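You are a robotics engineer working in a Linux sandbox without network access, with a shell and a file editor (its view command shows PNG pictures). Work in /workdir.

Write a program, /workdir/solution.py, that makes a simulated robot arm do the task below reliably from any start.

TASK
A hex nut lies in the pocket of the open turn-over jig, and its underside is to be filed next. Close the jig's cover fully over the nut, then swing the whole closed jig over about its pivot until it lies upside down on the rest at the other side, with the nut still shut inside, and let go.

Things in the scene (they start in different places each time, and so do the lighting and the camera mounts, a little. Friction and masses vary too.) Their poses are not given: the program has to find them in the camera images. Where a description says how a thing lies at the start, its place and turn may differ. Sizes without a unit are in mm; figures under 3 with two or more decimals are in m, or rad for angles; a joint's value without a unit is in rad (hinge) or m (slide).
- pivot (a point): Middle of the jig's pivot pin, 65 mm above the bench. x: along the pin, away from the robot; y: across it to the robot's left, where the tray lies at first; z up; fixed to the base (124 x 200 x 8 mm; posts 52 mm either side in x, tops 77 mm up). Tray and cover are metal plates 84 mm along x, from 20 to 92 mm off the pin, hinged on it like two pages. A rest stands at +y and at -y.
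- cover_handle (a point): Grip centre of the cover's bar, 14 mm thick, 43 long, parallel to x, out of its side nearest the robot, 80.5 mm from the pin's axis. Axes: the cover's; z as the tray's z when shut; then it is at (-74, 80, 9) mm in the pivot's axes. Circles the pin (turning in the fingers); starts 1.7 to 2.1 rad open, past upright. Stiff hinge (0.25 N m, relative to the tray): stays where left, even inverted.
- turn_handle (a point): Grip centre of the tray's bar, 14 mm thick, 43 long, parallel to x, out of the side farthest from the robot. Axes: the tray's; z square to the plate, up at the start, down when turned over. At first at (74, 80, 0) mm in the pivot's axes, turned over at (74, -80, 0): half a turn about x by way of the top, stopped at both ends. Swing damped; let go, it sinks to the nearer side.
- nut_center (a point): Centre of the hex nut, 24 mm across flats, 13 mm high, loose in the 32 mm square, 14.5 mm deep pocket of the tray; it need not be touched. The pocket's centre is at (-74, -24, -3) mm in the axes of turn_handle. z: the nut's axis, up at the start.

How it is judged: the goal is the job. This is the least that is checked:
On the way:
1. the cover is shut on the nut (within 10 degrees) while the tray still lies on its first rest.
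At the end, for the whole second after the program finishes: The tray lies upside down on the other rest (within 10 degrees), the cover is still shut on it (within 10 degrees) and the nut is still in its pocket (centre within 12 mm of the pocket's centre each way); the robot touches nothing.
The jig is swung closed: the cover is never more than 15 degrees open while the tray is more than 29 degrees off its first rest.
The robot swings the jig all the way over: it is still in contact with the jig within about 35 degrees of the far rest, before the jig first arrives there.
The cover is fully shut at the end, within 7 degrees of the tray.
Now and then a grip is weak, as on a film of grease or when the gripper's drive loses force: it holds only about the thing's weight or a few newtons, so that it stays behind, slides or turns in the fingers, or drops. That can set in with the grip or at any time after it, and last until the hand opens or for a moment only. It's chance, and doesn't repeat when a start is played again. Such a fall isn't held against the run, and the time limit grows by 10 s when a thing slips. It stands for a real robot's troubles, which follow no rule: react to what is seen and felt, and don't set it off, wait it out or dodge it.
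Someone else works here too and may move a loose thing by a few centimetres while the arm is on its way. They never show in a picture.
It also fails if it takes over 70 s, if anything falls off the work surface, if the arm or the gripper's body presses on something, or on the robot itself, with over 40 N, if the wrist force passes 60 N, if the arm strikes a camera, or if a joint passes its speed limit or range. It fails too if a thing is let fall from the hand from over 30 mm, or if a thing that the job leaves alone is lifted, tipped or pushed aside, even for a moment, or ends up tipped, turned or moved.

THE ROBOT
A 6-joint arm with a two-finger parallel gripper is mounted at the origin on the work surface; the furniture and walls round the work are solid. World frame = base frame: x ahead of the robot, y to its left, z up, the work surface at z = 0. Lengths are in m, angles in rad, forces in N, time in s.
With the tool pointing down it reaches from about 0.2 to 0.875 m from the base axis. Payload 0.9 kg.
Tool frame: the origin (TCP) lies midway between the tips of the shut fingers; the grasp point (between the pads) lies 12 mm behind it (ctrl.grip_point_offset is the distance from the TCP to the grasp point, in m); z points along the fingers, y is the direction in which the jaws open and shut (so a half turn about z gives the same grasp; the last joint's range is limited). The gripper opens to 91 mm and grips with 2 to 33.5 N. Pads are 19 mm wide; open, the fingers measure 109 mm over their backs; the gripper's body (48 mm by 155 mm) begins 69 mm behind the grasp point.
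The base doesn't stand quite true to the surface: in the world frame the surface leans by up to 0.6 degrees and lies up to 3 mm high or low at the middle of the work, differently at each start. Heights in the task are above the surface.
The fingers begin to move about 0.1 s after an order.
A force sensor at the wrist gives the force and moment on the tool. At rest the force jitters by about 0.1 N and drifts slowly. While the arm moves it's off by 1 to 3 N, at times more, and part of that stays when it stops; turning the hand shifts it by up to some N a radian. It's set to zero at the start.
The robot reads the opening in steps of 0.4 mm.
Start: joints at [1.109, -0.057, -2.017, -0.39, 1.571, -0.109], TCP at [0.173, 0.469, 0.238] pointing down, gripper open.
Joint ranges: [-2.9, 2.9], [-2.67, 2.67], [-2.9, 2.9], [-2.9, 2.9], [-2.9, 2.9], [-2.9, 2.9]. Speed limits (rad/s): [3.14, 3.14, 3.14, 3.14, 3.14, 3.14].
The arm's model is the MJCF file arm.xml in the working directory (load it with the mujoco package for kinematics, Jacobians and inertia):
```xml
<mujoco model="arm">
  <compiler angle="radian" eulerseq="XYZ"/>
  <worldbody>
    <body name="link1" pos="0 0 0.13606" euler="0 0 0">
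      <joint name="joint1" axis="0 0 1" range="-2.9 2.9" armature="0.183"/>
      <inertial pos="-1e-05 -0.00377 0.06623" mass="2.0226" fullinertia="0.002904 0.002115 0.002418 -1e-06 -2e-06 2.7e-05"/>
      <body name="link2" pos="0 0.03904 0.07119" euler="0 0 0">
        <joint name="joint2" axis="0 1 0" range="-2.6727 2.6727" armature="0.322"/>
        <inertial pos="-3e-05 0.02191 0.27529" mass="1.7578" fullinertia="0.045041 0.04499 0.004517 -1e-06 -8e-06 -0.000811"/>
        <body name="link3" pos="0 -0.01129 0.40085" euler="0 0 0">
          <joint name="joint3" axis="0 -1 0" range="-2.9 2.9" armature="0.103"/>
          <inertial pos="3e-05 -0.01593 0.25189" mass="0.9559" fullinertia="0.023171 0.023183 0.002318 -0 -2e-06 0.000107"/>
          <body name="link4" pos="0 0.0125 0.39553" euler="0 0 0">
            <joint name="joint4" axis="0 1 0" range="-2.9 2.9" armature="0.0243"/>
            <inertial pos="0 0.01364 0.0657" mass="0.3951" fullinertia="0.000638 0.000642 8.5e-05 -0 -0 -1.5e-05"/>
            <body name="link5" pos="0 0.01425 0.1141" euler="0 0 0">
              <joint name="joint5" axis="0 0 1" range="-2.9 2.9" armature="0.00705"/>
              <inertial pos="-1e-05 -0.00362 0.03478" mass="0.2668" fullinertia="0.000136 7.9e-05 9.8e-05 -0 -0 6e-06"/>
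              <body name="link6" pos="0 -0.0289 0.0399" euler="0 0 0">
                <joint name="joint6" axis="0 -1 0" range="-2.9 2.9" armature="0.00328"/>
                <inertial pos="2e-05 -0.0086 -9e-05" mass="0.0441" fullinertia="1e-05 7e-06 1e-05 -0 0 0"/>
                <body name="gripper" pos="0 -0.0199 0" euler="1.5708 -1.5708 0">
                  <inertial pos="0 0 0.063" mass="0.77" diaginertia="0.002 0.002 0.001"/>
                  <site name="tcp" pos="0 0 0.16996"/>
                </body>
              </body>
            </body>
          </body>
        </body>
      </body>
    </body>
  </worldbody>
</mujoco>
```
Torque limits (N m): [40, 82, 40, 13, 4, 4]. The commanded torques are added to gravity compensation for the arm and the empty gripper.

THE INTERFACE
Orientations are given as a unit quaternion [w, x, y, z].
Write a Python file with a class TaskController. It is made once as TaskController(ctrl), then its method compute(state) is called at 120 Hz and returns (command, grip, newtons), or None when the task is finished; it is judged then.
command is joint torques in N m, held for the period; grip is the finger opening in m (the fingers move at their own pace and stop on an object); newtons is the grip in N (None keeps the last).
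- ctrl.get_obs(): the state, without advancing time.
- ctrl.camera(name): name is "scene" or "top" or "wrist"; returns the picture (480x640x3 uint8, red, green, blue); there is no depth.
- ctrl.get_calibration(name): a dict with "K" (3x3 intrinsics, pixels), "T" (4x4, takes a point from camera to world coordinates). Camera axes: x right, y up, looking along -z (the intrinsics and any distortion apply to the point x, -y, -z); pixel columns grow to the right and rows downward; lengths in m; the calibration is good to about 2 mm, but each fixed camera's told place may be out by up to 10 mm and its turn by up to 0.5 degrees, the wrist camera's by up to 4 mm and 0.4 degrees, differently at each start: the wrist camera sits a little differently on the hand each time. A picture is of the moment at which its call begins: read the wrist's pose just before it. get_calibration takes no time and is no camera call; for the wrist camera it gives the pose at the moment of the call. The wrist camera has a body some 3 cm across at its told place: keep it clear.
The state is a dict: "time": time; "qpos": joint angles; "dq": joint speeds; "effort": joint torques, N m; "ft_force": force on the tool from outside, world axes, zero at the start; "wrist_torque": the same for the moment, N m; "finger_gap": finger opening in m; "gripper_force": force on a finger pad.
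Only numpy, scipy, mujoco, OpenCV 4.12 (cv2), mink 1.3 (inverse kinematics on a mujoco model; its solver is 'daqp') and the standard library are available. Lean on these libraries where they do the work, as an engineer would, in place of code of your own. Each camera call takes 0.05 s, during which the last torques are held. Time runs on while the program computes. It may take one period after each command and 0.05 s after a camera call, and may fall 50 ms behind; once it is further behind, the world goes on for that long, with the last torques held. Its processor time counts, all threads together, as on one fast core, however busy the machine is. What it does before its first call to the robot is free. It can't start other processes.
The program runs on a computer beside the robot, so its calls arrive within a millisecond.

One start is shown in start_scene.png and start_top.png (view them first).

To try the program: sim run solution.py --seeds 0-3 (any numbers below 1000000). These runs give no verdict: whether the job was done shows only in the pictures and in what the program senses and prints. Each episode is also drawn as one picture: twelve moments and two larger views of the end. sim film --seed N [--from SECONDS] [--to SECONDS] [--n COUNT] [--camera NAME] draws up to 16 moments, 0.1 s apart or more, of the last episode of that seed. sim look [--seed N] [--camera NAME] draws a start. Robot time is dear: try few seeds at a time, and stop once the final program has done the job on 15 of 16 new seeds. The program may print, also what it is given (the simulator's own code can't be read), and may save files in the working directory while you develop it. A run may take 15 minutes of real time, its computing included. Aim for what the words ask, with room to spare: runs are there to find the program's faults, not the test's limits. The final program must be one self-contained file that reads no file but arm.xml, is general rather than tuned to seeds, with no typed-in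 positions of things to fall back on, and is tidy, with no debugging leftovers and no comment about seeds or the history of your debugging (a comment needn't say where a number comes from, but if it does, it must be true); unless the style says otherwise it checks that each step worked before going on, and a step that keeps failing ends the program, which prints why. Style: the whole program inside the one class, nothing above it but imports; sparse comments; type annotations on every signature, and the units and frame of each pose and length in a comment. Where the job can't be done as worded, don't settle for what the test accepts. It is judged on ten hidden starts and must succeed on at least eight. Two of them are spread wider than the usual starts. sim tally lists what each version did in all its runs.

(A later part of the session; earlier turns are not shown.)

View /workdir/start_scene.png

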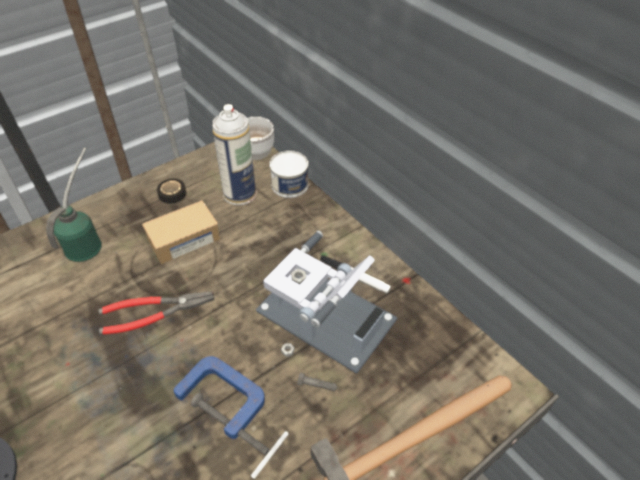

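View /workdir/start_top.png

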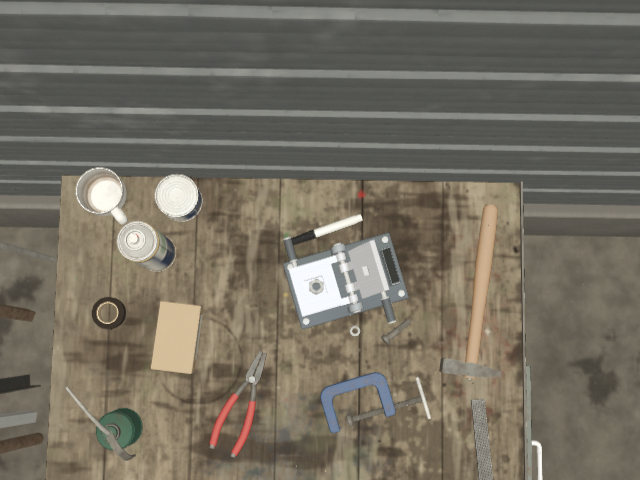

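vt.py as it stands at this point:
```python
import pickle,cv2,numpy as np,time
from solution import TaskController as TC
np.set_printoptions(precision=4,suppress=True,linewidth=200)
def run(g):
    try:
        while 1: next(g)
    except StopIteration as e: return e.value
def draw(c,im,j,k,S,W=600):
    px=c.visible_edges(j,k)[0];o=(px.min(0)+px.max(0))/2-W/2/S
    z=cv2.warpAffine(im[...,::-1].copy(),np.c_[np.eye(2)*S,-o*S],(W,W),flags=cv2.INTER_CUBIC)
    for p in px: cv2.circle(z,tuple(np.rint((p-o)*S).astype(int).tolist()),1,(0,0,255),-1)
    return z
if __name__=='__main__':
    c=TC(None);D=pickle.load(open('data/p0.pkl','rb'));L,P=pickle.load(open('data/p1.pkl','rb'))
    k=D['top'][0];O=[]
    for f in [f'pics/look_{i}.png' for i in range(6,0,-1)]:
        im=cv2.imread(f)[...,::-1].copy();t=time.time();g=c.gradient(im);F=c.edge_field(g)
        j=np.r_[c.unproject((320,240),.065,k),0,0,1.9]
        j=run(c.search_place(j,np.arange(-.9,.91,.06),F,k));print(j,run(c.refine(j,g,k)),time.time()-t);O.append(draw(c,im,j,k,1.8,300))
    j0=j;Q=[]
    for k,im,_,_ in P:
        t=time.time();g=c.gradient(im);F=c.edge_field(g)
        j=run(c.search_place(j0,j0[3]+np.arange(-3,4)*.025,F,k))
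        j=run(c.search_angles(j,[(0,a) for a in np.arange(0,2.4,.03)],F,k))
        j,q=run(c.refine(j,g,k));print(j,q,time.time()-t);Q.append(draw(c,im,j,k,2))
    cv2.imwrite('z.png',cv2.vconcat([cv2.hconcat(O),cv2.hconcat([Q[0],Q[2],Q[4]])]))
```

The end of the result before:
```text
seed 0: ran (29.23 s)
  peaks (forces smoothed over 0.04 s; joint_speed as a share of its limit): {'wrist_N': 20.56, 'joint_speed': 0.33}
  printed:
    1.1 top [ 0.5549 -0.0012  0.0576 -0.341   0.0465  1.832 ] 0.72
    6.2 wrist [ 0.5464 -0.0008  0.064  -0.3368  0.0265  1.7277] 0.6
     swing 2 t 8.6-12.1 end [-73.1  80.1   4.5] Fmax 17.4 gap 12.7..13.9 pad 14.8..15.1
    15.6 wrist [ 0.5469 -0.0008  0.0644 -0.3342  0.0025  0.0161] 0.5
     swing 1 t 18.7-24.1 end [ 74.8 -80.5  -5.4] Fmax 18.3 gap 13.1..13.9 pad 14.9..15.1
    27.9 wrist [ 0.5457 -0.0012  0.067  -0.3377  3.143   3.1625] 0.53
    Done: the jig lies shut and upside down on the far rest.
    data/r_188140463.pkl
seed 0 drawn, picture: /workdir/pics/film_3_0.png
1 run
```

View /workdir/pics/film_3_0.png

```bash
cd /workdir; cat > show.py <<'E'
import sys,pickle,cv2,numpy as np
from vt import draw,TC
np.set_printoptions(precision=1,suppress=True,linewidth=200)
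c=TC.__new__(TC);c.outline=c.sample_outline()
L,P=pickle.load(open(sys.argv[1],'rb'))
for l in L[::18]:
    if l[1] or len(sys.argv)>2: print('%.2f %d ang %.0f r %.1f'%(l[0],l[1],np.degrees(np.arctan2(l[7],l[6])),np.hypot(l[6],l[7])),l[2:5]-l[5:8],'F',l[8:11],l[11:13],l[13:19])
cv2.imwrite('z.png',cv2.hconcat([draw(c,p[2],p[3][0],p[1],2.2) for p in P[1:]]))
E
python show.py data/r_188140463.pkl 1
```

View /workdir/z.png

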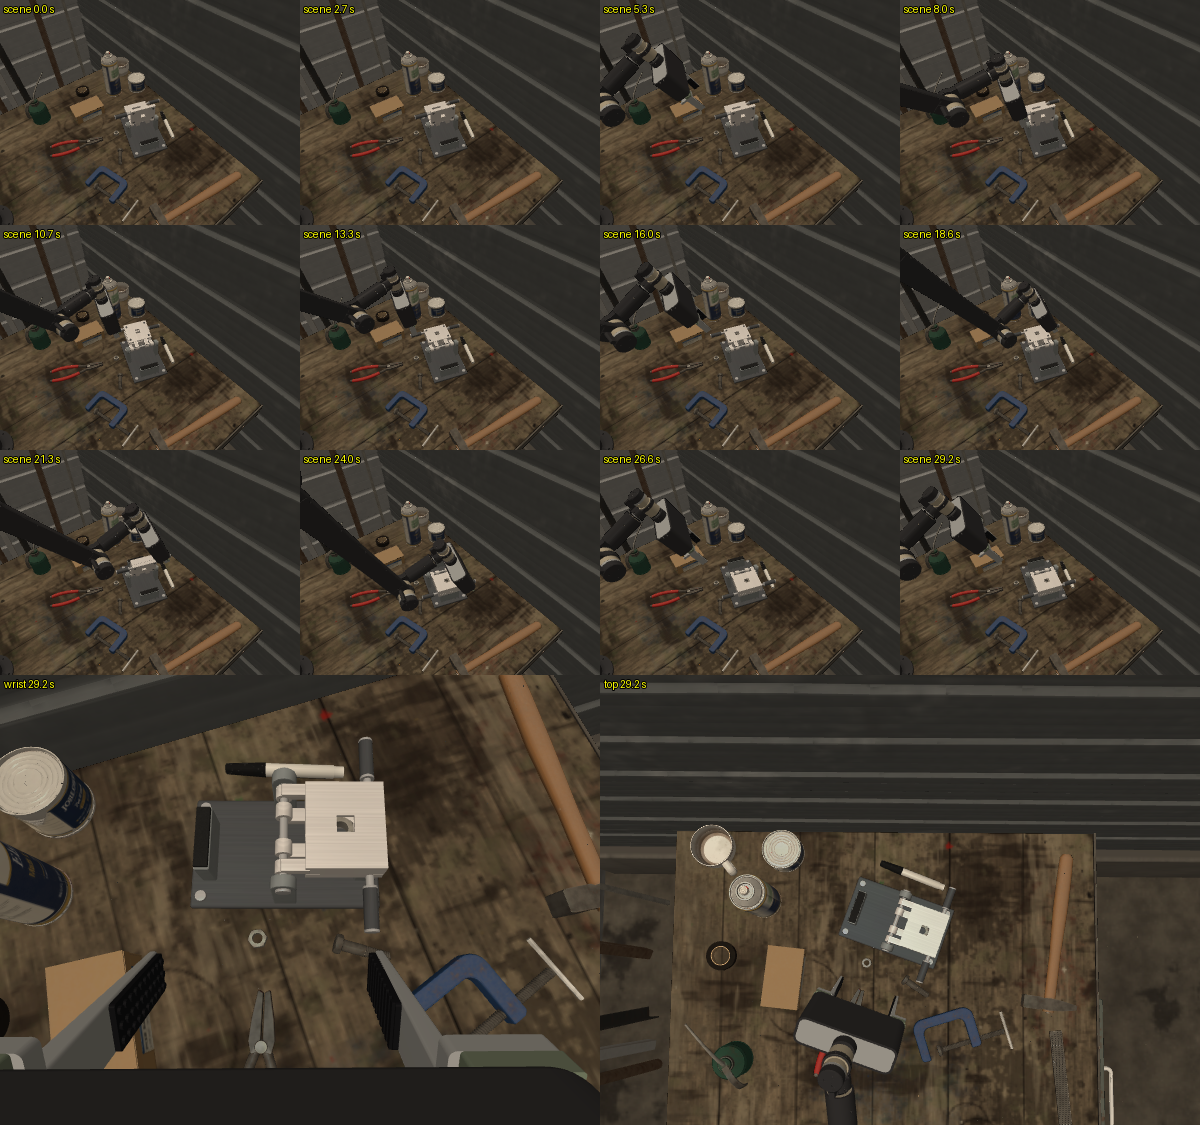

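```text
0.00 0 ang 28 r 532.7 [0. 0. 0.] F [0. 0. 0.] [91.2  0. ] [0. 0. 0. 0. 0. 0.]
0.20 0 ang 28 r 532.7 [ 0.1 -0.   0. ] F [-0.2  0.  -0.2] [91.2  0. ] [-0.2 -0.   0.   0.  -0.  -0. ]
0.35 0 ang 28 r 532.7 [ 0.1 -0.   0.1] F [-0.   0.2 -0.2] [91.2  0. ] [-0.2 -0.   0.1 -0.  -0.  -0. ]
0.50 0 ang 28 r 532.7 [ 0.1 -0.   0.1] F [-0.1 -0.1 -0.4] [91.2  0. ] [-0.2 -0.1  0.1 -0.   0.  -0. ]
0.65 0 ang 28 r 532.7 [ 0.1 -0.   0. ] F [-0.1 -0.  -0.3] [91.2  0. ] [-0.2 -0.   0.  -0.   0.  -0. ]
0.80 0 ang 28 r 532.7 [ 0.1 -0.   0. ] F [-0.1 -0.  -0.2] [91.2  0. ] [-0.2 -0.   0.  -0.  -0.  -0. ]
0.95 0 ang 28 r 532.7 [ 0.1 -0.   0. ] F [-0.1 -0.2 -0.3] [91.2  0. ] [-0.2 -0.   0.   0.   0.  -0. ]
1.10 0 ang 28 r 532.7 [ 0.1 -0.   0.1] F [-0.  -0.1 -0.4] [91.2  0. ] [-0.2 -0.   0.1  0.  -0.  -0. ]
1.25 0 ang 29 r 535.2 [ 0.1 -0.1  0.9] F [-0.3  0.1 -1.1] [91.2  0. ] [-0.1 -1.1  1.5  2.4 -0.2 -0. ]
1.40 0 ang 31 r 545.8 [-0.1 -0.4  1.2] F [-0.1  1.3 -1.2] [91.2  0. ] [-0.1 -1.4  2.8  6.1 -0.2 -0. ]
1.55 0 ang 33 r 561.0 [-0.  -0.3  1.5] F [-0.3  0.7  0.1] [91.2  0. ] [-0.2 -1.2  3.4  5.8 -0.2 -0. ]
1.70 0 ang 35 r 573.7 [-0.1  0.1  1. ] F [-0.   0.2  0.1] [91.2  0. ] [ 0.  -0.5  2.1  2.3  0.4 -0. ]
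1.85 0 ang 36 r 578.2 [0.  0.3 0.5] F [ 0.2  0.1 -0.2] [91.2  0. ] [ 0.1 -0.4  0.2 -1.2  0.2 -0. ]
2.00 0 ang 36 r 578.3 [0.1 0.  0.4] F [-0.1  0.1 -0.6] [91.2  0. ] [-0.  -0.8 -0.4 -1.5 -0.5  0.6]
2.15 0 ang 36 r 576.0 [ 0.  -0.4 -0.7] F [-0.5  0.8 -0.6] [91.2  0. ] [-0.3 -0.4 -1.8 -0.7 -0.3  4.8]
2.30 0 ang 37 r 566.7 [ 0.4 -0.8 -0.2] F [-0.1  1.3  0.5] [91.2  0. ] [-1.2 -1.7 -2.4 -1.5 -0.8  6.7]
2.45 0 ang 38 r 550.2 [ 0.8 -1.4 -0.2] F [-0.1  1.4 -0.6] [91.2  0. ] [-2.4 -3.  -3.5 -2.  -1.3  9.4]
2.60 0 ang 40 r 526.6 [ 1.2 -2.  -0.2] F [-0.1 -0.9 -0.3] [91.2  0. ] [-3.8 -4.  -4.4 -2.4 -1.9 10.4]
2.75 0 ang 43 r 497.3 [ 1.5 -2.5 -0.2] F [ 2.   1.6 -1.8] [91.2  0. ] [-5.3 -4.4 -4.6 -2.6 -2.1  9.1]
2.90 0 ang 47 r 464.7 [ 1.7 -2.7 -0. ] F [ 1.9 -1.6  0.9] [91.2  0. ] [-6.6 -4.3 -4.2 -3.2 -1.9  6. ]
3.05 0 ang 52 r 432.3 [ 1.8 -2.8  0. ] F [ 1.  -2.6  2.4] [91.2  0. ] [-7.6 -3.2 -3.6 -4.2 -1.7  2.4]
3.20 0 ang 57 r 403.0 [ 1.9 -2.8  0.2] F [ 1.5 -2.6  0.3] [91.2  0. ] [-8.  -1.6 -2.6 -5.4 -1.1 -1.1]
3.35 0 ang 64 r 379.3 [ 1.5 -2.   0.2] F [ 1.6 -4.6  1. ] [91.2  0. ] [-6.3  0.1 -1.5 -5.7  0.2 -0.4]
3.50 0 ang 69 r 363.0 [ 1.5 -2.3  0.2] F [ 3.4 -2.2 -0.5] [91.2  0. ] [-6.3  1.3 -0.7 -5.2 -0.5  0.4]
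3.65 0 ang 75 r 352.7 [ 1.1 -1.7 -0. ] F [ 1.5 -3.3  0.2] [91.2  0. ] [-4.5  1.9 -0.1 -3.6 -0.2  0.4]
3.80 0 ang 78 r 347.6 [ 0.5 -1.1 -0.6] F [ 2.9 -3.9  1.8] [91.2  0. ] [-2.6  1.6 -0.3 -1.4 -0.1 -1. ]
3.95 0 ang 81 r 344.3 [ 0.4 -0.5  0.2] F [ 2.3 -3.   0.8] [91.2  0. ] [-1.2  1.   0.9 -0.1 -0.4 -2.9]
4.10 0 ang 82 r 342.8 [ 0.4 -0.1  0.8] F [ 2.3 -3.7  1.1] [91.2  0. ] [-0.1  0.3  1.8  0.8 -0.5 -3.9]
4.25 0 ang 82 r 342.9 [ 0.4 -0.1  0.6] F [ 2.2 -3.3  1.3] [91.2  0. ] [-0.1  0.6  1.5  0.2 -0.5 -3. ]
4.40 0 ang 82 r 340.8 [-0.4 -0.6 -1.6] F [ 1.6 -3.1  2.1] [91.2  0. ] [-1.1  0.4 -2.5 -0.5 -0.1 -3. ]
4.55 0 ang 81 r 321.4 [-0.1  0.3 -1.2] F [ 3.1 -2.4  0.8] [91.2  0. ] [ 0.8  1.5 -3.6 -6.6 -0.  -2.8]
4.70 0 ang 80 r 291.4 [ 0.1 -0.1 -1.6] F [ 1.7 -4.3  1.5] [91.2  0. ] [-0.3  3.1 -4.  -9.1 -0.  -2.7]
4.85 0 ang 79 r 261.6 [ 0.   0.  -1.4] F [ 2.3 -4.1  0.3] [91.2  0. ] [ 0.1  3.5 -2.9 -7.2  0.  -2.7]
5.00 0 ang 79 r 244.2 [-0.2  0.1 -1.1] F [ 2.7 -3.8  0.8] [91.2  0. ] [ 0.3  1.9 -1.1 -1.3  0.  -2.7]
5.15 0 ang 78 r 240.8 [-0.4  0.4 -0.9] F [ 1.8 -3.5  1.4] [91.2  0. ] [ 1.1  0.4 -0.4  2.1  0.1 -2.7]
5.30 0 ang 78 r 240.8 [-0.4  0.2 -0.9] F [ 2.2 -3.4  1. ] [91.2  0. ] [ 0.6  0.4 -0.4  2.   0.1 -2.7]
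5.45 0 ang 78 r 240.9 [-0.4 -0.  -0.9] F [ 2.1 -3.4  1.4] [91.2  0. ] [-0.   0.4 -0.4  2.1  0.1 -2.6]
5.65 0 ang 78 r 240.8 [-0.3 -0.1 -0.9] F [ 2.  -3.4  1.3] [91.2  0. ] [-0.2  0.4 -0.4  2.   0.1 -2.6]
5.80 0 ang 78 r 240.9 [-0.4 -0.1 -0.9] F [ 2.1 -3.4  1.3] [91.2  0. ] [-0.2  0.4 -0.4  2.1  0.1 -2.6]
5.95 0 ang 78 r 240.8 [-0.4 -0.1 -0.8] F [ 2.3 -3.5  1.3] [91.2  0. ] [-0.2  0.3 -0.4  2.1  0.1 -2.6]
6.10 0 ang 78 r 240.6 [-0.3 -0.1 -0.6] F [ 2.3 -3.2  1.3] [91.2  0. ] [-0.2  0.1 -0.4  1.3  0.1 -1. ]
6.25 0 ang 78 r 240.1 [-0.  -0.1 -0.2] F [ 1.8 -3.1  2.1] [91.2  0. ] [-0.5  0.2  0.1  0.7  0.5 -0.4]
6.40 0 ang 79 r 233.4 [1.3 0.  1.4] F [ 1.2 -2.8  0.4] [83.2  0. ] [-2.5 -0.1  4.4  3.5  5.1  1. ]
6.55 0 ang 82 r 222.0 [ 0.7 -0.7 -0.7] F [ 0.5 -4.6  0.5] [61.6  0. ] [ -4.1   2.6   5.6  11.3   5.7 -10.2]
6.70 0 ang 86 r 208.1 [ 0.8  0.8 -0.5] F [ 4.4 -5.3  1.4] [50.4  0. ] [-1.7  3.1  4.8  7.6  8.2 -6.2]
6.85 0 ang 88 r 201.3 [ 0.8 -0.3  0.5] F [ 3.5 -3.9  0.6] [50.  0.] [-0.8  0.9  1.4 -1.2  0.6  5.1]
7.00 0 ang 88 r 200.7 [ 0.7 -1.4  0.6] F [ 2.1 -3.3  0.5] [50.  0.] [-1.8  0.5  0.3 -3.6 -2.7  6.3]
7.15 0 ang 88 r 194.5 [ 0.3  0.1 -0.3] F [ 2.8 -2.8  1.6] [50.  0.] [ 0.9  1.  -1.2 -4.5 -1.2  6.5]
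7.30 0 ang 88 r 178.5 [ 0.5 -0.8 -0.6] F [ 2.2 -1.9  0.1] [50.  0.] [-1.1  2.6 -1.3 -6.4 -1.3  5.3]
7.45 0 ang 89 r 159.5 [ 0.3  0.1 -0.8] F [ 1.9 -2.3  0.2] [50.  0.] [ 0.6  2.9 -1.  -5.3 -0.6  3.8]
7.60 0 ang 89 r 146.1 [ 0.   0.  -0.6] F [ 2.4 -3.2 -0.5] [50.  0.] [ 0.2  1.6 -0.4 -1.9 -0.4  2.7]
7.75 0 ang 89 r 142.7 [-0.5 -0.  -0.5] F [ 2.2 -3.3  0.1] [50.  0.] [-0.1  0.3 -0.7  0.6 -0.3  2.4]
7.90 0 ang 88 r 142.8 [-0.5 -0.5 -0.6] F [ 2.4 -3.1  0.5] [50.  0.] [-1.2  0.3 -0.7  0.6 -0.1  2.4]
8.05 0 ang 89 r 142.8 [-0.5  0.1 -0.6] F [ 2.4 -3.2  0.1] [49.3  0. ] [ 0.1  0.3 -0.7  0.6  0.1  2.5]
8.20 0 ang 89 r 142.8 [-0.5 -0.  -0.6] F [ 2.4 -3.4  0.2] [31.6  0. ] [-0.1  0.3 -0.7  0.6  0.1  2.5]
8.35 0 ang 88 r 142.8 [-0.6 -0.5 -0.6] F [ 5.2 -3.3 -1.1] [13.5 15. ] [-0.1  0.2 -0.8  0.7 -2.5 -0.1]
8.50 0 ang 88 r 142.7 [-0.5 -0.5 -0.6] F [ 5.5 -2.8 -1.4] [13.5 15. ] [-0.1  0.2 -0.8  0.7 -2.5 -0.4]
8.65 2 ang 105 r 80.9 [-0.3 -0.6 -0.5] F [ 6.1 -1.  -1.5] [13.5 15. ] [-0.   0.2 -0.7  0.8 -2.5 -0.3]
8.80 2 ang 105 r 80.9 [-0.4  1.  -0.1] F [ 5.3 -2.1 -1.4] [13.5 15. ] [1.8 0.2 0.8 2.2 1.1 1.1]
8.95 2 ang 104 r 80.8 [-0.4  4.4  0.6] F [ 2.6 -7.1 -0.1] [13.5 15. ] [ 3.4  0.2  1.9 -0.  13.5  2.3]
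9.10 2 ang 100 r 81.0 [-0.5  6.4  0.4] F [ -3.7 -10.6   6.5] [13.5 15. ] [ 4.   1.7  2.6 -1.2 21.9  4.1]
9.25 2 ang 91 r 81.3 [-0.7  3.4 -0.8] F [-1.4 -8.9  5.8] [13.5 15.1] [ 2.1  2.6  1.6  1.1 12.4  3.6]
9.40 2 ang 83 r 81.6 [-0.8  1.4 -1.3] F [-0.3 -8.4  5.9] [13.5 15.1] [1.3 2.2 0.2 1.5 4.8 3. ]
9.55 2 ang 76 r 81.8 [-0.9  0.4 -1.5] F [ 1.6 -7.3  4.5] [13.5 15.1] [ 0.9  1.9 -0.   3.   1.3  2.6]
9.70 2 ang 68 r 82.0 [-0.9 -0.2 -1.6] F [ 2.5 -6.8  4.6] [13.9 15. ] [ 0.9  1.7 -0.3  3.5 -1.4  2.4]
9.85 2 ang 61 r 82.1 [-0.9 -0.5 -1.5] F [ 3.2 -6.6  5. ] [13.9 15. ] [ 1.1  1.4 -0.5  3.5 -3.6  2.4]
10.00 2 ang 55 r 81.5 [-0.9  0.  -1.2] F [ 3.8 -5.8  4. ] [13.5 15.1] [ 1.3  1.1 -0.4  2.7 -1.5  2.4]
10.15 2 ang 48 r 80.8 [-0.9  0.5 -0.9] F [ 4.4 -5.5  3.8] [13.5 15.1] [ 1.6  1.  -0.2  1.9 -0.   2.8]
10.30 2 ang 41 r 80.3 [-0.8  0.8 -0.6] F [ 5.6 -6.   4.5] [13.5 15.1] [ 1.8  0.6 -0.1  1.3  0.9  2.5]
10.45 2 ang 34 r 79.9 [-0.8  1.  -0.4] F [ 5.5 -4.7  3.9] [13.1 15. ] [1.9 0.4 0.1 1.  1.5 0.9]
10.60 2 ang 28 r 79.7 [-0.7  1.1 -0.3] F [ 6.8 -4.6  4.5] [13.1 15. ] [1.8 0.2 0.2 1.1 1.9 0.2]
10.75 2 ang 22 r 79.6 [-0.7  1.1 -0.1] F [ 6.6 -4.3  5.4] [13.1 15. ] [ 1.7 -0.1  0.4  1.8  2.1  0.1]
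10.90 2 ang 18 r 79.6 [-0.7  1.  -0. ] F [ 7.  -3.2  4.9] [12.7 15.1] [ 1.6 -0.5  0.4  2.1  1.9  0.4]
11.05 2 ang 15 r 79.6 [-0.7  0.9  0. ] F [ 6.6 -2.6  5.2] [12.7 15.1] [ 1.5 -0.7  0.1  1.9  1.7  0.8]
11.20 2 ang 13 r 79.7 [-0.7  0.8  0.1] F [ 5.4 -2.5  4.8] [12.7 15. ] [ 1.4 -0.9 -0.1  1.5  1.5  1.5]
11.35 2 ang 11 r 79.7 [-0.7  0.7  0.2] F [ 5.4 -2.5  5.1] [12.7 15. ] [ 1.4 -1.  -0.4  0.9  1.3  2.4]
11.50 2 ang 9 r 79.8 [-0.7  0.7  0.2] F [ 5.2 -2.4  4.4] [12.7 15. ] [ 1.4 -1.  -0.8  0.3  1.1  2.9]
11.65 2 ang 7 r 79.9 [-0.7  0.6  0.1] F [ 5.2 -1.9  5.6] [12.7 15. ] [ 1.3 -1.  -0.9  0.1  0.9  3.1]
11.80 2 ang 6 r 80.0 [-0.7  0.5  0.1] F [ 5.1 -1.6  5.2] [12.7 15. ] [ 1.2 -1.  -0.9  0.1  0.8  3.3]
11.95 2 ang 4 r 80.1 [-0.7  0.4  0. ] F [ 5.8 -1.4  4.9] [12.7 15. ] [ 1.1 -0.9 -0.9  0.4  0.6  3.6]
12.10 0 ang 3 r 80.2 [-0.9  0.3 -0.9] F [ 0.4 -4.5  3.4] [12.7 15. ] [-0.6  0.5 -0.2  2.9  4.9  1.7]
12.25 0 ang 3 r 80.2 [-0.   0.  -0.2] F [ 0.1 -3.2  5.1] [12.7 15. ] [-0.6 -0.1  1.3  4.1  1.6  0.5]
12.40 0 ang 3 r 80.4 [ 0.2 -0.2  0. ] F [ 2.4 -1.3 -0.8] [14.6  0. ] [-0.2 -0.3  1.4  3.8 -0.8  0.5]
12.55 0 ang 3 r 80.2 [ 0.1 -0.  -0. ] F [ 3.3 -2.3  0.4] [33.9  0. ] [-0.1 -0.2  1.3  3.5  0.1  0.5]
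12.70 0 ang 3 r 80.2 [ 0.1  0.  -0. ] F [ 3.6 -2.4  0.4] [48.9  0. ] [-0.1 -0.2  1.3  3.6  0.1  0.5]
12.85 0 ang 3 r 79.9 [0.4 0.3 0.9] F [ 3.2 -2.5 -0.3] [50.  0.] [ 0.1 -1.6  1.3  2.2  0.1  0.6]
13.00 0 ang 11 r 80.8 [-0.1  0.9  1.7] F [ 3.8 -3.3 -0.3] [50.  0.] [ 1.8 -4.   1.3  4.5 -0.2  1.7]
13.15 0 ang 26 r 89.8 [-0.6 -0.4  1.1] F [ 4.4 -2.8  0.2] [50.  0.] [-0.4 -4.5 -0.2  6.3  0.7 -0.3]
13.30 0 ang 36 r 99.1 [-0.3  0.1  0.8] F [ 4.1 -2.3  0.2] [50.  0.] [ 0.5 -2.4  0.1  2.3  0.1  0.6]
13.45 0 ang 38 r 101.6 [0.3 0.5 0.7] F [ 3.3 -2.1  0.4] [50.  0.] [ 0.6 -0.5  0.6 -1.2 -0.   1.2]
13.60 0 ang 40 r 102.4 [-0.3 -0.1  0.2] F [ 3.6 -2.  -0.8] [52.4  0. ] [ 0.  -1.  -1.3 -1.6  0.3  0.2]
13.75 0 ang 47 r 104.3 [-0.3 -0.9  0.9] F [ 3.3 -1.7  0.2] [72.4  0. ] [-0.8 -3.5 -3.3 -3.3 -1.3 -6.2]
13.90 0 ang 61 r 112.6 [-0.8 -1.3  1.4] F [ 2.9 -3.6  0.6] [88.5  0. ] [-0.9 -6.  -4.8 -3.6 -2.2 -8.3]
14.05 0 ang 75 r 130.7 [-1.  -1.4  1.3] F [ 2.3 -1.8  0.9] [90.1  0. ] [-1.  -6.7 -4.6 -2.5 -2.  -7.4]
14.20 0 ang 84 r 151.8 [-0.7 -1.   1. ] F [ 2.7 -2.3  1.5] [90.1  0. ] [-0.9 -5.3 -3.  -1.  -1.1 -5.2]
14.35 0 ang 89 r 165.9 [-0.3 -0.4  0.5] F [ 2.9 -2.6  1.4] [90.1  0. ] [-0.5 -2.3 -0.9 -0.1 -0.2 -0.9]
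14.50 0 ang 90 r 169.9 [ 0.1 -0.1  0.1] F [ 3.  -2.3  1.3] [90.1  0. ] [-0.3  0.1 -0.  -0.8 -0.2  1.1]
14.65 0 ang 90 r 169.9 [ 0.1 -0.1  0.1] F [ 3.1 -2.6  1.1] [90.1  0. ] [-0.3  0.  -0.1 -0.8 -0.2  1.1]
14.80 0 ang 90 r 169.9 [ 0.1 -0.1  0.1] F [ 3.1 -2.4  1.3] [90.1  0. ] [-0.2  0.  -0.1 -0.8 -0.2  1.1]
15.00 0 ang 90 r 169.9 [ 0.1 -0.1  0.1] F [ 3.1 -2.5  1.1] [90.1  0. ] [-0.1  0.  -0.1 -0.8 -0.2  1.1]
15.15 0 ang 90 r 169.9 [ 0.1 -0.1  0.1] F [ 2.9 -2.3  1.1] [90.1  0. ] [-0.1  0.  -0.1 -0.7 -0.2  1.1]
15.30 0 ang 90 r 169.9 [ 0.1 -0.   0.1] F [ 3.1 -2.4  1.1] [90.1  0. ] [-0.1  0.  -0.1 -0.8 -0.2  1.1]
15.45 0 ang 90 r 169.9 [ 0.1 -0.1  0.1] F [ 3.2 -2.3  1.3] [90.1  0. ] [-0.1  0.  -0.1 -0.7 -0.2  1.1]
15.60 0 ang 90 r 169.9 [ 0.1 -0.   0.1] F [ 3.2 -2.6  1.2] [90.1  0. ] [-0.   0.  -0.1 -0.8 -0.1  1.1]
15.75 0 ang 90 r 169.4 [ 0.3  0.2 -0.5] F [ 3.3 -2.6  1.4] [87.4  0. ] [-0.   1.9  1.3  1.9  0.3  1. ]
15.90 0 ang 88 r 162.7 [ 0.9  0.9 -0.7] F [ 3.  -2.4  1.2] [67.8  0. ] [ 0.1  5.2  2.2 -2.1  2.1  0.6]
16.05 0 ang 84 r 149.3 [ 1.6  1.  -1.3] F [ 3.6 -3.6  1.6] [51.2  0. ] [ 0.   8.4  3.5 -3.7  1.5 -0. ]
16.20 0 ang 77 r 131.6 [ 1.9  1.1 -2. ] F [ 3.  -3.4 -0. ] [50.  0.] [ 0.   9.8  4.9 -2.4  1.1 -0.5]
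16.35 0 ang 66 r 114.5 [ 2.   1.  -2.1] F [ 4.  -3.3  0.9] [50.  0.] [-0.1  8.9  5.8 -0.1  0.8 -0.7]
16.50 0 ang 53 r 102.8 [ 1.7  1.  -1.5] F [ 3.5 -2.2  1.7] [50.  0.] [ 0.2  6.7  5.5  0.9  0.6 -0.6]
16.65 0 ang 42 r 97.7 [ 0.9  1.2 -0.9] F [ 4.1 -3.3  1.1] [50.  0.] [ 1.1  3.9  3.9  1.2  0.8 -0.4]
16.80 0 ang 36 r 97.4 [ 0.6  0.1 -0.1] F [ 3.8 -1.9  0.9] [50.  0.] [-0.3  1.2  1.6  0.6  0.4 -0.3]
16.95 0 ang 35 r 97.6 [ 0.  -0.1 -0.2] F [ 3.2 -2.7  1. ] [50.  0.] [-0.5 -0.1  0.3  1.5  0.8 -0.3]
17.10 0 ang 33 r 97.2 [ 0.7 -0.8  0.2] F [ 3.1 -1.9  1.8] [50.  0.] [-1.5  0.3  0.4 -1.1 -0.5 -0.6]
17.25 0 ang 29 r 91.6 [ 0.2  0.3 -0.4] F [ 3.  -2.7  1.8] [50.  0.] [ 0.2  1.9  0.3 -2.8  0.2 -2.1]
17.40 0 ang 19 r 85.0 [ 0.4  0.1 -0.8] F [ 2.6 -2.5  0.7] [50.  0.] [-0.1  3.   0.9 -3.1 -0.1 -0.7]
17.55 0 ang 8 r 81.0 [ 0.3  0.1 -0.9] F [ 3.1 -1.6 -0.2] [50.  0.] [ 0.   2.6  0.8 -1.9  0.1 -0.4]
17.70 0 ang 1 r 79.9 [-0.1  0.4 -0.4] F [ 2.6 -2.7  0.8] [50.  0.] [ 0.6  0.9  0.3 -0.2  0.3 -1.6]
17.85 0 ang 0 r 79.9 [-0.   0.5 -0. ] F [ 3.2 -2.1  1.1] [50.  0.] [ 0.5  0.3  0.4 -0.1  0.4 -1.9]
18.00 0 ang 0 r 81.2 [ 0.6 -0.8  0. ] F [ 2.9 -2.4  0.8] [50.  0.] [-1.3  0.3  0.4 -0.2 -0.7 -1.9]
18.15 0 ang 0 r 80.7 [ 0.3 -0.4  0. ] F [ 3.2 -2.5  0.9] [43.9  0. ] [-0.5  0.3  0.4 -0.2 -0.7 -1.8]
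18.30 0 ang 0 r 80.8 [ 0.4 -0.4  0. ] F [ 3.5 -2.5  1.1] [22.7  0. ] [-0.6  0.3  0.4 -0.1 -0.8 -1.8]
18.45 0 ang 0 r 79.9 [0.1 0.5 0. ] F [-1.1 -4.1  3.4] [13.5 15. ] [ 0.1  0.4  0.7 -0.2  1.7 -2.1]
18.60 0 ang 0 r 79.8 [0.1 0.5 0. ] F [ 0.  -3.5  2.6] [13.5 15. ] [-0.2  0.3  0.6 -0.3  2.8 -2.6]
18.75 1 ang 0 r 79.5 [0.1 0.5 0.5] F [ 0.8 -3.6  2.3] [13.5 15. ] [-0.4 -0.8  0.6  0.8  3.2 -2.7]
18.90 1 ang 1 r 79.5 [0.3 0.4 2.5] F [ 7.8 -1.1 -2.7] [13.5 15. ] [ 1.5 -3.9 -0.1  0.4 -3.4 -2.8]
19.05 1 ang 4 r 79.5 [0.3 0.1 3.4] F [ 7.9 -2.3 -5. ] [13.5 15. ] [ 1.  -5.5 -1.  -0.8 -3.2 -4.7]
19.20 1 ang 10 r 79.7 [ 0.2 -0.3  3.3] F [ 6.1 -1.5 -4.8] [13.5 15. ] [ 0.3 -5.7 -1.4 -0.6 -2.8 -6.8]
19.35 1 ang 17 r 80.0 [ 0.2 -0.9  2.6] F [ 5.8 -1.1 -6.2] [13.5 15. ] [-0.9 -5.1 -1.3  0.9 -1.7 -9.7]
19.50 1 ang 25 r 80.5 [ 0.2 -1.4  1.9] F [ 4.2  0.6 -4.5] [13.5 15. ] [-0.8 -4.2 -1.1  2.3 -4.4 -8.9]
19.65 1 ang 32 r 81.1 [ 0.1 -2.1  1.1] F [ 2.8  1.9 -3.6] [13.9 15. ] [-1.4 -3.5 -1.1  3.5 -5.5 -8.8]
19.80 1 ang 39 r 81.9 [ 0.1 -2.8  0.4] F [ 1.2  2.6 -2.8] [13.9 15. ] [-2.1 -2.8 -1.2  4.7 -6.9 -9.2]
19.95 1 ang 45 r 82.8 [ 0.1 -3.5 -0.5] F [ 0.3  2.9 -0.9] [13.9 15. ] [-2.7 -1.7 -1.2  5.8 -8.1 -9.7]
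20.10 1 ang 52 r 83.8 [ 0.  -4.3 -1.5] F [-1.2  4.1  0.6] [13.9 15. ] [ -3.5  -0.6  -1.1   7.1  -9.4 -10. ]
20.25 1 ang 59 r 84.8 [ 0.  -4.9 -2.7] F [-4.9  5.6  3.3] [13.9 15. ] [ -4.2   0.9  -0.9   8.7 -10.3 -10.1]
20.40 1 ang 65 r 85.9 [-0.  -5.4 -4.1] F [-8.5  6.7  7. ] [13.9 15. ] [ -4.9   2.8  -0.4  10.7 -10.3  -9.7]
20.55 1 ang 72 r 86.5 [-0.4 -4.6 -5.5] F [-11.6   6.4   9.8] [13.9 15. ] [ -4.9   4.7   0.3  12.7  -6.2 -12.6]
20.70 1 ang 81 r 86.4 [-1.  -2.  -6.1] F [-12.1   5.   11.5] [13.9 15. ] [ -3.    6.    0.6  12.3   1.  -12. ]
20.85 1 ang 90 r 85.5 [-1.5  2.4 -5.6] F [-11.6   2.1  13.3] [13.9 14.9] [-0.5  5.8  1.6 11.1 15.1 -8.4]
21.00 1 ang 99 r 84.3 [-1.5  6.5 -3.6] F [-9.2 -1.1 10.9] [13.9 14.9] [ 1.8  4.   2.2  7.3 27.7 -4. ]
21.15 1 ang 106 r 83.6 [-1.3  6.1 -2.2] F [-1.7 -0.9  6.6] [13.9 14.9] [ 2.1  2.4  1.1  3.8 24.7 -2.8]
21.30 1 ang 110 r 83.2 [-1.2  2.7 -2.5] F [-1.  -0.4  5.8] [13.9 15. ] [ 0.6  2.  -0.2  4.3 12.2 -6.6]
21.45 1 ang 116 r 82.5 [-1.1  1.4 -2.1] F [ 0.9 -1.3  5.3] [13.9 15.1] [ 0.1  1.3 -0.7  4.1  7.5 -8.1]
21.60 1 ang 122 r 81.9 [-1.   0.9 -1.7] F [ 2.8 -0.6  4.2] [13.5 15.1] [ 0.1  0.7 -1.1  3.1  4.8 -8.8]
21.75 1 ang 129 r 81.2 [-0.9  0.4 -1.3] F [3.9 0.  3.5] [13.5 15.1] [ 0.   0.3 -1.4  2.1  2.5 -9.2]
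21.90 1 ang 136 r 80.7 [-0.9  0.  -1. ] F [ 5.  -0.7  3.4] [13.5 15.1] [-0.  -0.  -1.6  1.1  0.7 -9.3]
22.05 1 ang 143 r 80.2 [-0.8 -0.3 -0.7] F [ 5.8 -0.8  2.9] [13.5 15. ] [-0.  -0.2 -1.7  0.4 -0.7 -9. ]
22.20 1 ang 150 r 79.9 [-0.7 -0.4 -0.5] F [ 6.1 -0.8  2.3] [13.5 15. ] [-0.  -0.2 -1.8 -0.4 -1.6 -8.5]
22.35 1 ang 157 r 79.7 [-0.7 -0.5 -0.4] F [ 5.9 -0.7  2.3] [13.5 15. ] [ 0.  -0.2 -1.9 -1.2 -2.  -7.9]
22.50 1 ang 163 r 79.7 [-0.6 -0.3 -0. ] F [ 6.1 -1.8  2.5] [13.1 15. ] [ 0.1 -0.6 -2.  -1.8 -1.7 -6.3]
22.65 1 ang 168 r 79.8 [-0.6 -0.2  0.2] F [ 5.3 -2.3  2.2] [13.1 15. ] [ 0.3 -1.  -2.1 -2.3 -1.5 -4.9]
22.80 1 ang 171 r 79.9 [-0.6 -0.   0.5] F [ 5.7 -2.1  1.4] [13.1 15. ] [ 0.9 -1.2 -2.1 -2.5 -2.4 -5.2]
22.95 1 ang 173 r 80.0 [-0.6  0.   0.5] F [ 5.2 -3.   1.5] [13.1 15. ] [ 0.8 -1.3 -2.1 -2.3 -1.9 -5.8]
23.10 1 ang 175 r 80.1 [-0.6  0.1  0.4] F [ 5.2 -3.1  1.7] [13.1 15. ] [ 0.5 -1.3 -2.  -1.7 -0.6 -5.8]
23.25 1 ang 177 r 80.2 [-0.6  0.2  0.3] F [ 5.7 -3.2  1.7] [13.1 15. ] [ 0.4 -1.2 -1.8 -1.2  0.  -6.1]
23.40 1 ang 178 r 80.3 [-0.6  0.3  0.1] F [ 6.1 -3.2  1.7] [13.1 15. ] [ 0.3 -1.  -1.5 -0.4  0.8 -6.3]
23.55 1 ang -180 r 80.4 [-0.6  0.4 -0.1] F [ 7.1 -3.   1.5] [13.1 15. ] [ 0.3 -0.9 -1.2  0.6  1.3 -6.3]
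23.70 1 ang -178 r 80.5 [-0.6  0.5 -0.1] F [ 6.3 -3.7  1.6] [13.1 15. ] [ 0.5 -0.9 -1.1  0.8  1.5 -6.2]
23.85 1 ang -177 r 80.7 [-0.6  0.7 -0.1] F [ 6.8 -3.4  1.7] [13.1 15. ] [ 0.7 -0.8 -1.1  0.6  1.5 -6. ]
24.00 1 ang -176 r 80.7 [-0.8  0.8 -2.1] F [-5.5 -4.5 10.3] [13.1 15. ] [ 1.   1.8  0.5  5.2  1.5 -5.6]
24.15 0 ang -176 r 80.7 [-0.7  0.9 -3.1] F [-5.5 -3.9  8.7] [13.1 15. ] [ 0.4  2.4  2.2 11.2  3.3 -5.1]
24.30 0 ang -176 r 80.7 [ 0.2  0.  -0.2] F [ 1.1 -3.   4.5] [13.1 15. ] [-0.3 -0.6  1.2  4.4  1.  -5.2]
24.45 0 ang -176 r 80.2 [ 0.3 -0.5  0.1] F [ 2.4 -3.1  1. ] [16.2  0. ] [-0.3 -0.8  1.1  3.6 -1.6 -5.1]
24.60 0 ang -176 r 79.0 [ 0.4 -1.7  0. ] F [ 3.2 -2.2  1.6] [36.2  0. ] [-1.9 -0.8  0.9  3.7 -2.9 -4.9]
24.75 0 ang -176 r 80.3 [ 0.1 -0.4  0. ] F [ 2.9 -2.5  1. ] [49.3  0. ] [ 0.3 -0.8  0.9  3.7 -2.7 -4.9]
24.90 0 ang -176 r 80.0 [ 0.1 -0.7  1.1] F [ 3.1 -2.1  0.3] [50.  0.] [-0.4 -2.6 -0.4  1.2 -2.4 -4.8]
25.05 0 ang 175 r 80.6 [-0.5 -0.2  1.5] F [ 3.5 -2.3  0.2] [50.  0.] [ 0.1 -4.6 -1.7  2.8 -1.4 -4. ]
25.20 0 ang 160 r 86.0 [-0.9  0.4  1.3] F [ 3.8 -3.   2. ] [50.  0.] [ 1.  -4.9 -1.9  3.8 -0.5 -2.4]
25.35 0 ang 150 r 92.5 [-0.2 -0.   0.9] F [ 2.1 -2.9  1.8] [50.  0.] [ 0.1 -2.5 -0.7  1.2 -0.4 -1.3]
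25.50 0 ang 149 r 94.3 [-0.   0.1  0.4] F [ 3.4 -2.3  0.6] [50.  0.] [ 0.4 -0.6 -0.4 -0.9 -0.4  0.7]
25.65 0 ang 148 r 95.5 [-0.3  1.5  0.3] F [ 3.6 -2.7  0.5] [54.3  0. ] [ 1.7 -0.7 -0.6 -0.7  2.8  3.1]
25.80 0 ang 142 r 94.3 [-0.9 -0.2  0.4] F [ 3.1 -2.9  0.3] [74.7  0. ] [ 0.4 -2.8 -2.3  0.8 -1.6 13.1]
25.95 0 ang 131 r 97.7 [-1.7  0.4  0.9] F [ 4.  -2.   1.5] [88.9  0. ] [ 1.7 -5.4 -4.   1.1 -1.3 13.4]
26.10 0 ang 117 r 108.0 [-2.4  0.6  0.8] F [ 4.  -2.9  2.7] [90.1  0. ] [ 2.8 -7.4 -4.7  3.7 -1.9 12.3]
26.25 0 ang 105 r 124.9 [-2.4  0.4  0.7] F [ 3.  -3.5  2. ] [90.1  0. ] [ 2.8 -8.2 -3.9  6.  -2.1 11.8]
26.40 0 ang 97 r 144.0 [-2.1  0.8  0.8] F [ 5.  -3.6  1.6] [90.1  0. ] [ 3.9 -7.3 -2.3  6.2 -1.9  8.9]
26.55 0 ang 93 r 159.3 [-1.2  0.6  0.8] F [ 2.9 -1.6  1. ] [90.1  0. ] [ 3.  -4.6 -0.8  3.8 -1.3  3.3]
26.70 0 ang 91 r 167.6 [-0.3  0.5  0.6] F [ 2.3 -1.8  1.2] [90.1  0. ] [ 1.3 -1.5  0.   0.1 -0.1 -3.9]
26.85 0 ang 90 r 170.0 [-0.   0.1  0. ] F [ 2.9 -2.6  1.6] [90.1  0. ] [ 0.2  0.2 -0.4 -1.3  0.2 -6.3]
27.00 0 ang 90 r 169.9 [-0.   0.1  0.1] F [ 3.  -2.4  1. ] [90.1  0. ] [ 0.2  0.1 -0.3 -1.4  0.1 -6.3]
27.15 0 ang 90 r 170.0 [-0.   0.1  0. ] F [ 3.3 -2.4  1.3] [90.1  0. ] [ 0.2  0.1 -0.4 -1.3  0.1 -6.3]
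27.35 0 ang 90 r 169.9 [0.  0.1 0.1] F [ 3.3 -2.4  0.9] [90.1  0. ] [ 0.1  0.1 -0.3 -1.4  0.1 -6.3]
27.50 0 ang 90 r 170.0 [0. 0. 0.] F [ 3.3 -2.3  1.3] [90.1  0. ] [ 0.   0.1 -0.4 -1.4  0.1 -6.3]
27.65 0 ang 90 r 169.9 [0.  0.  0.1] F [ 3.2 -2.4  1.2] [90.1  0. ] [ 0.   0.1 -0.4 -1.4  0.1 -5.7]
27.80 0 ang 90 r 170.0 [0. 0. 0.] F [ 3.2 -2.2  1.2] [90.1  0. ] [ 0.   0.1 -0.4 -1.4  0.1 -3.1]
```

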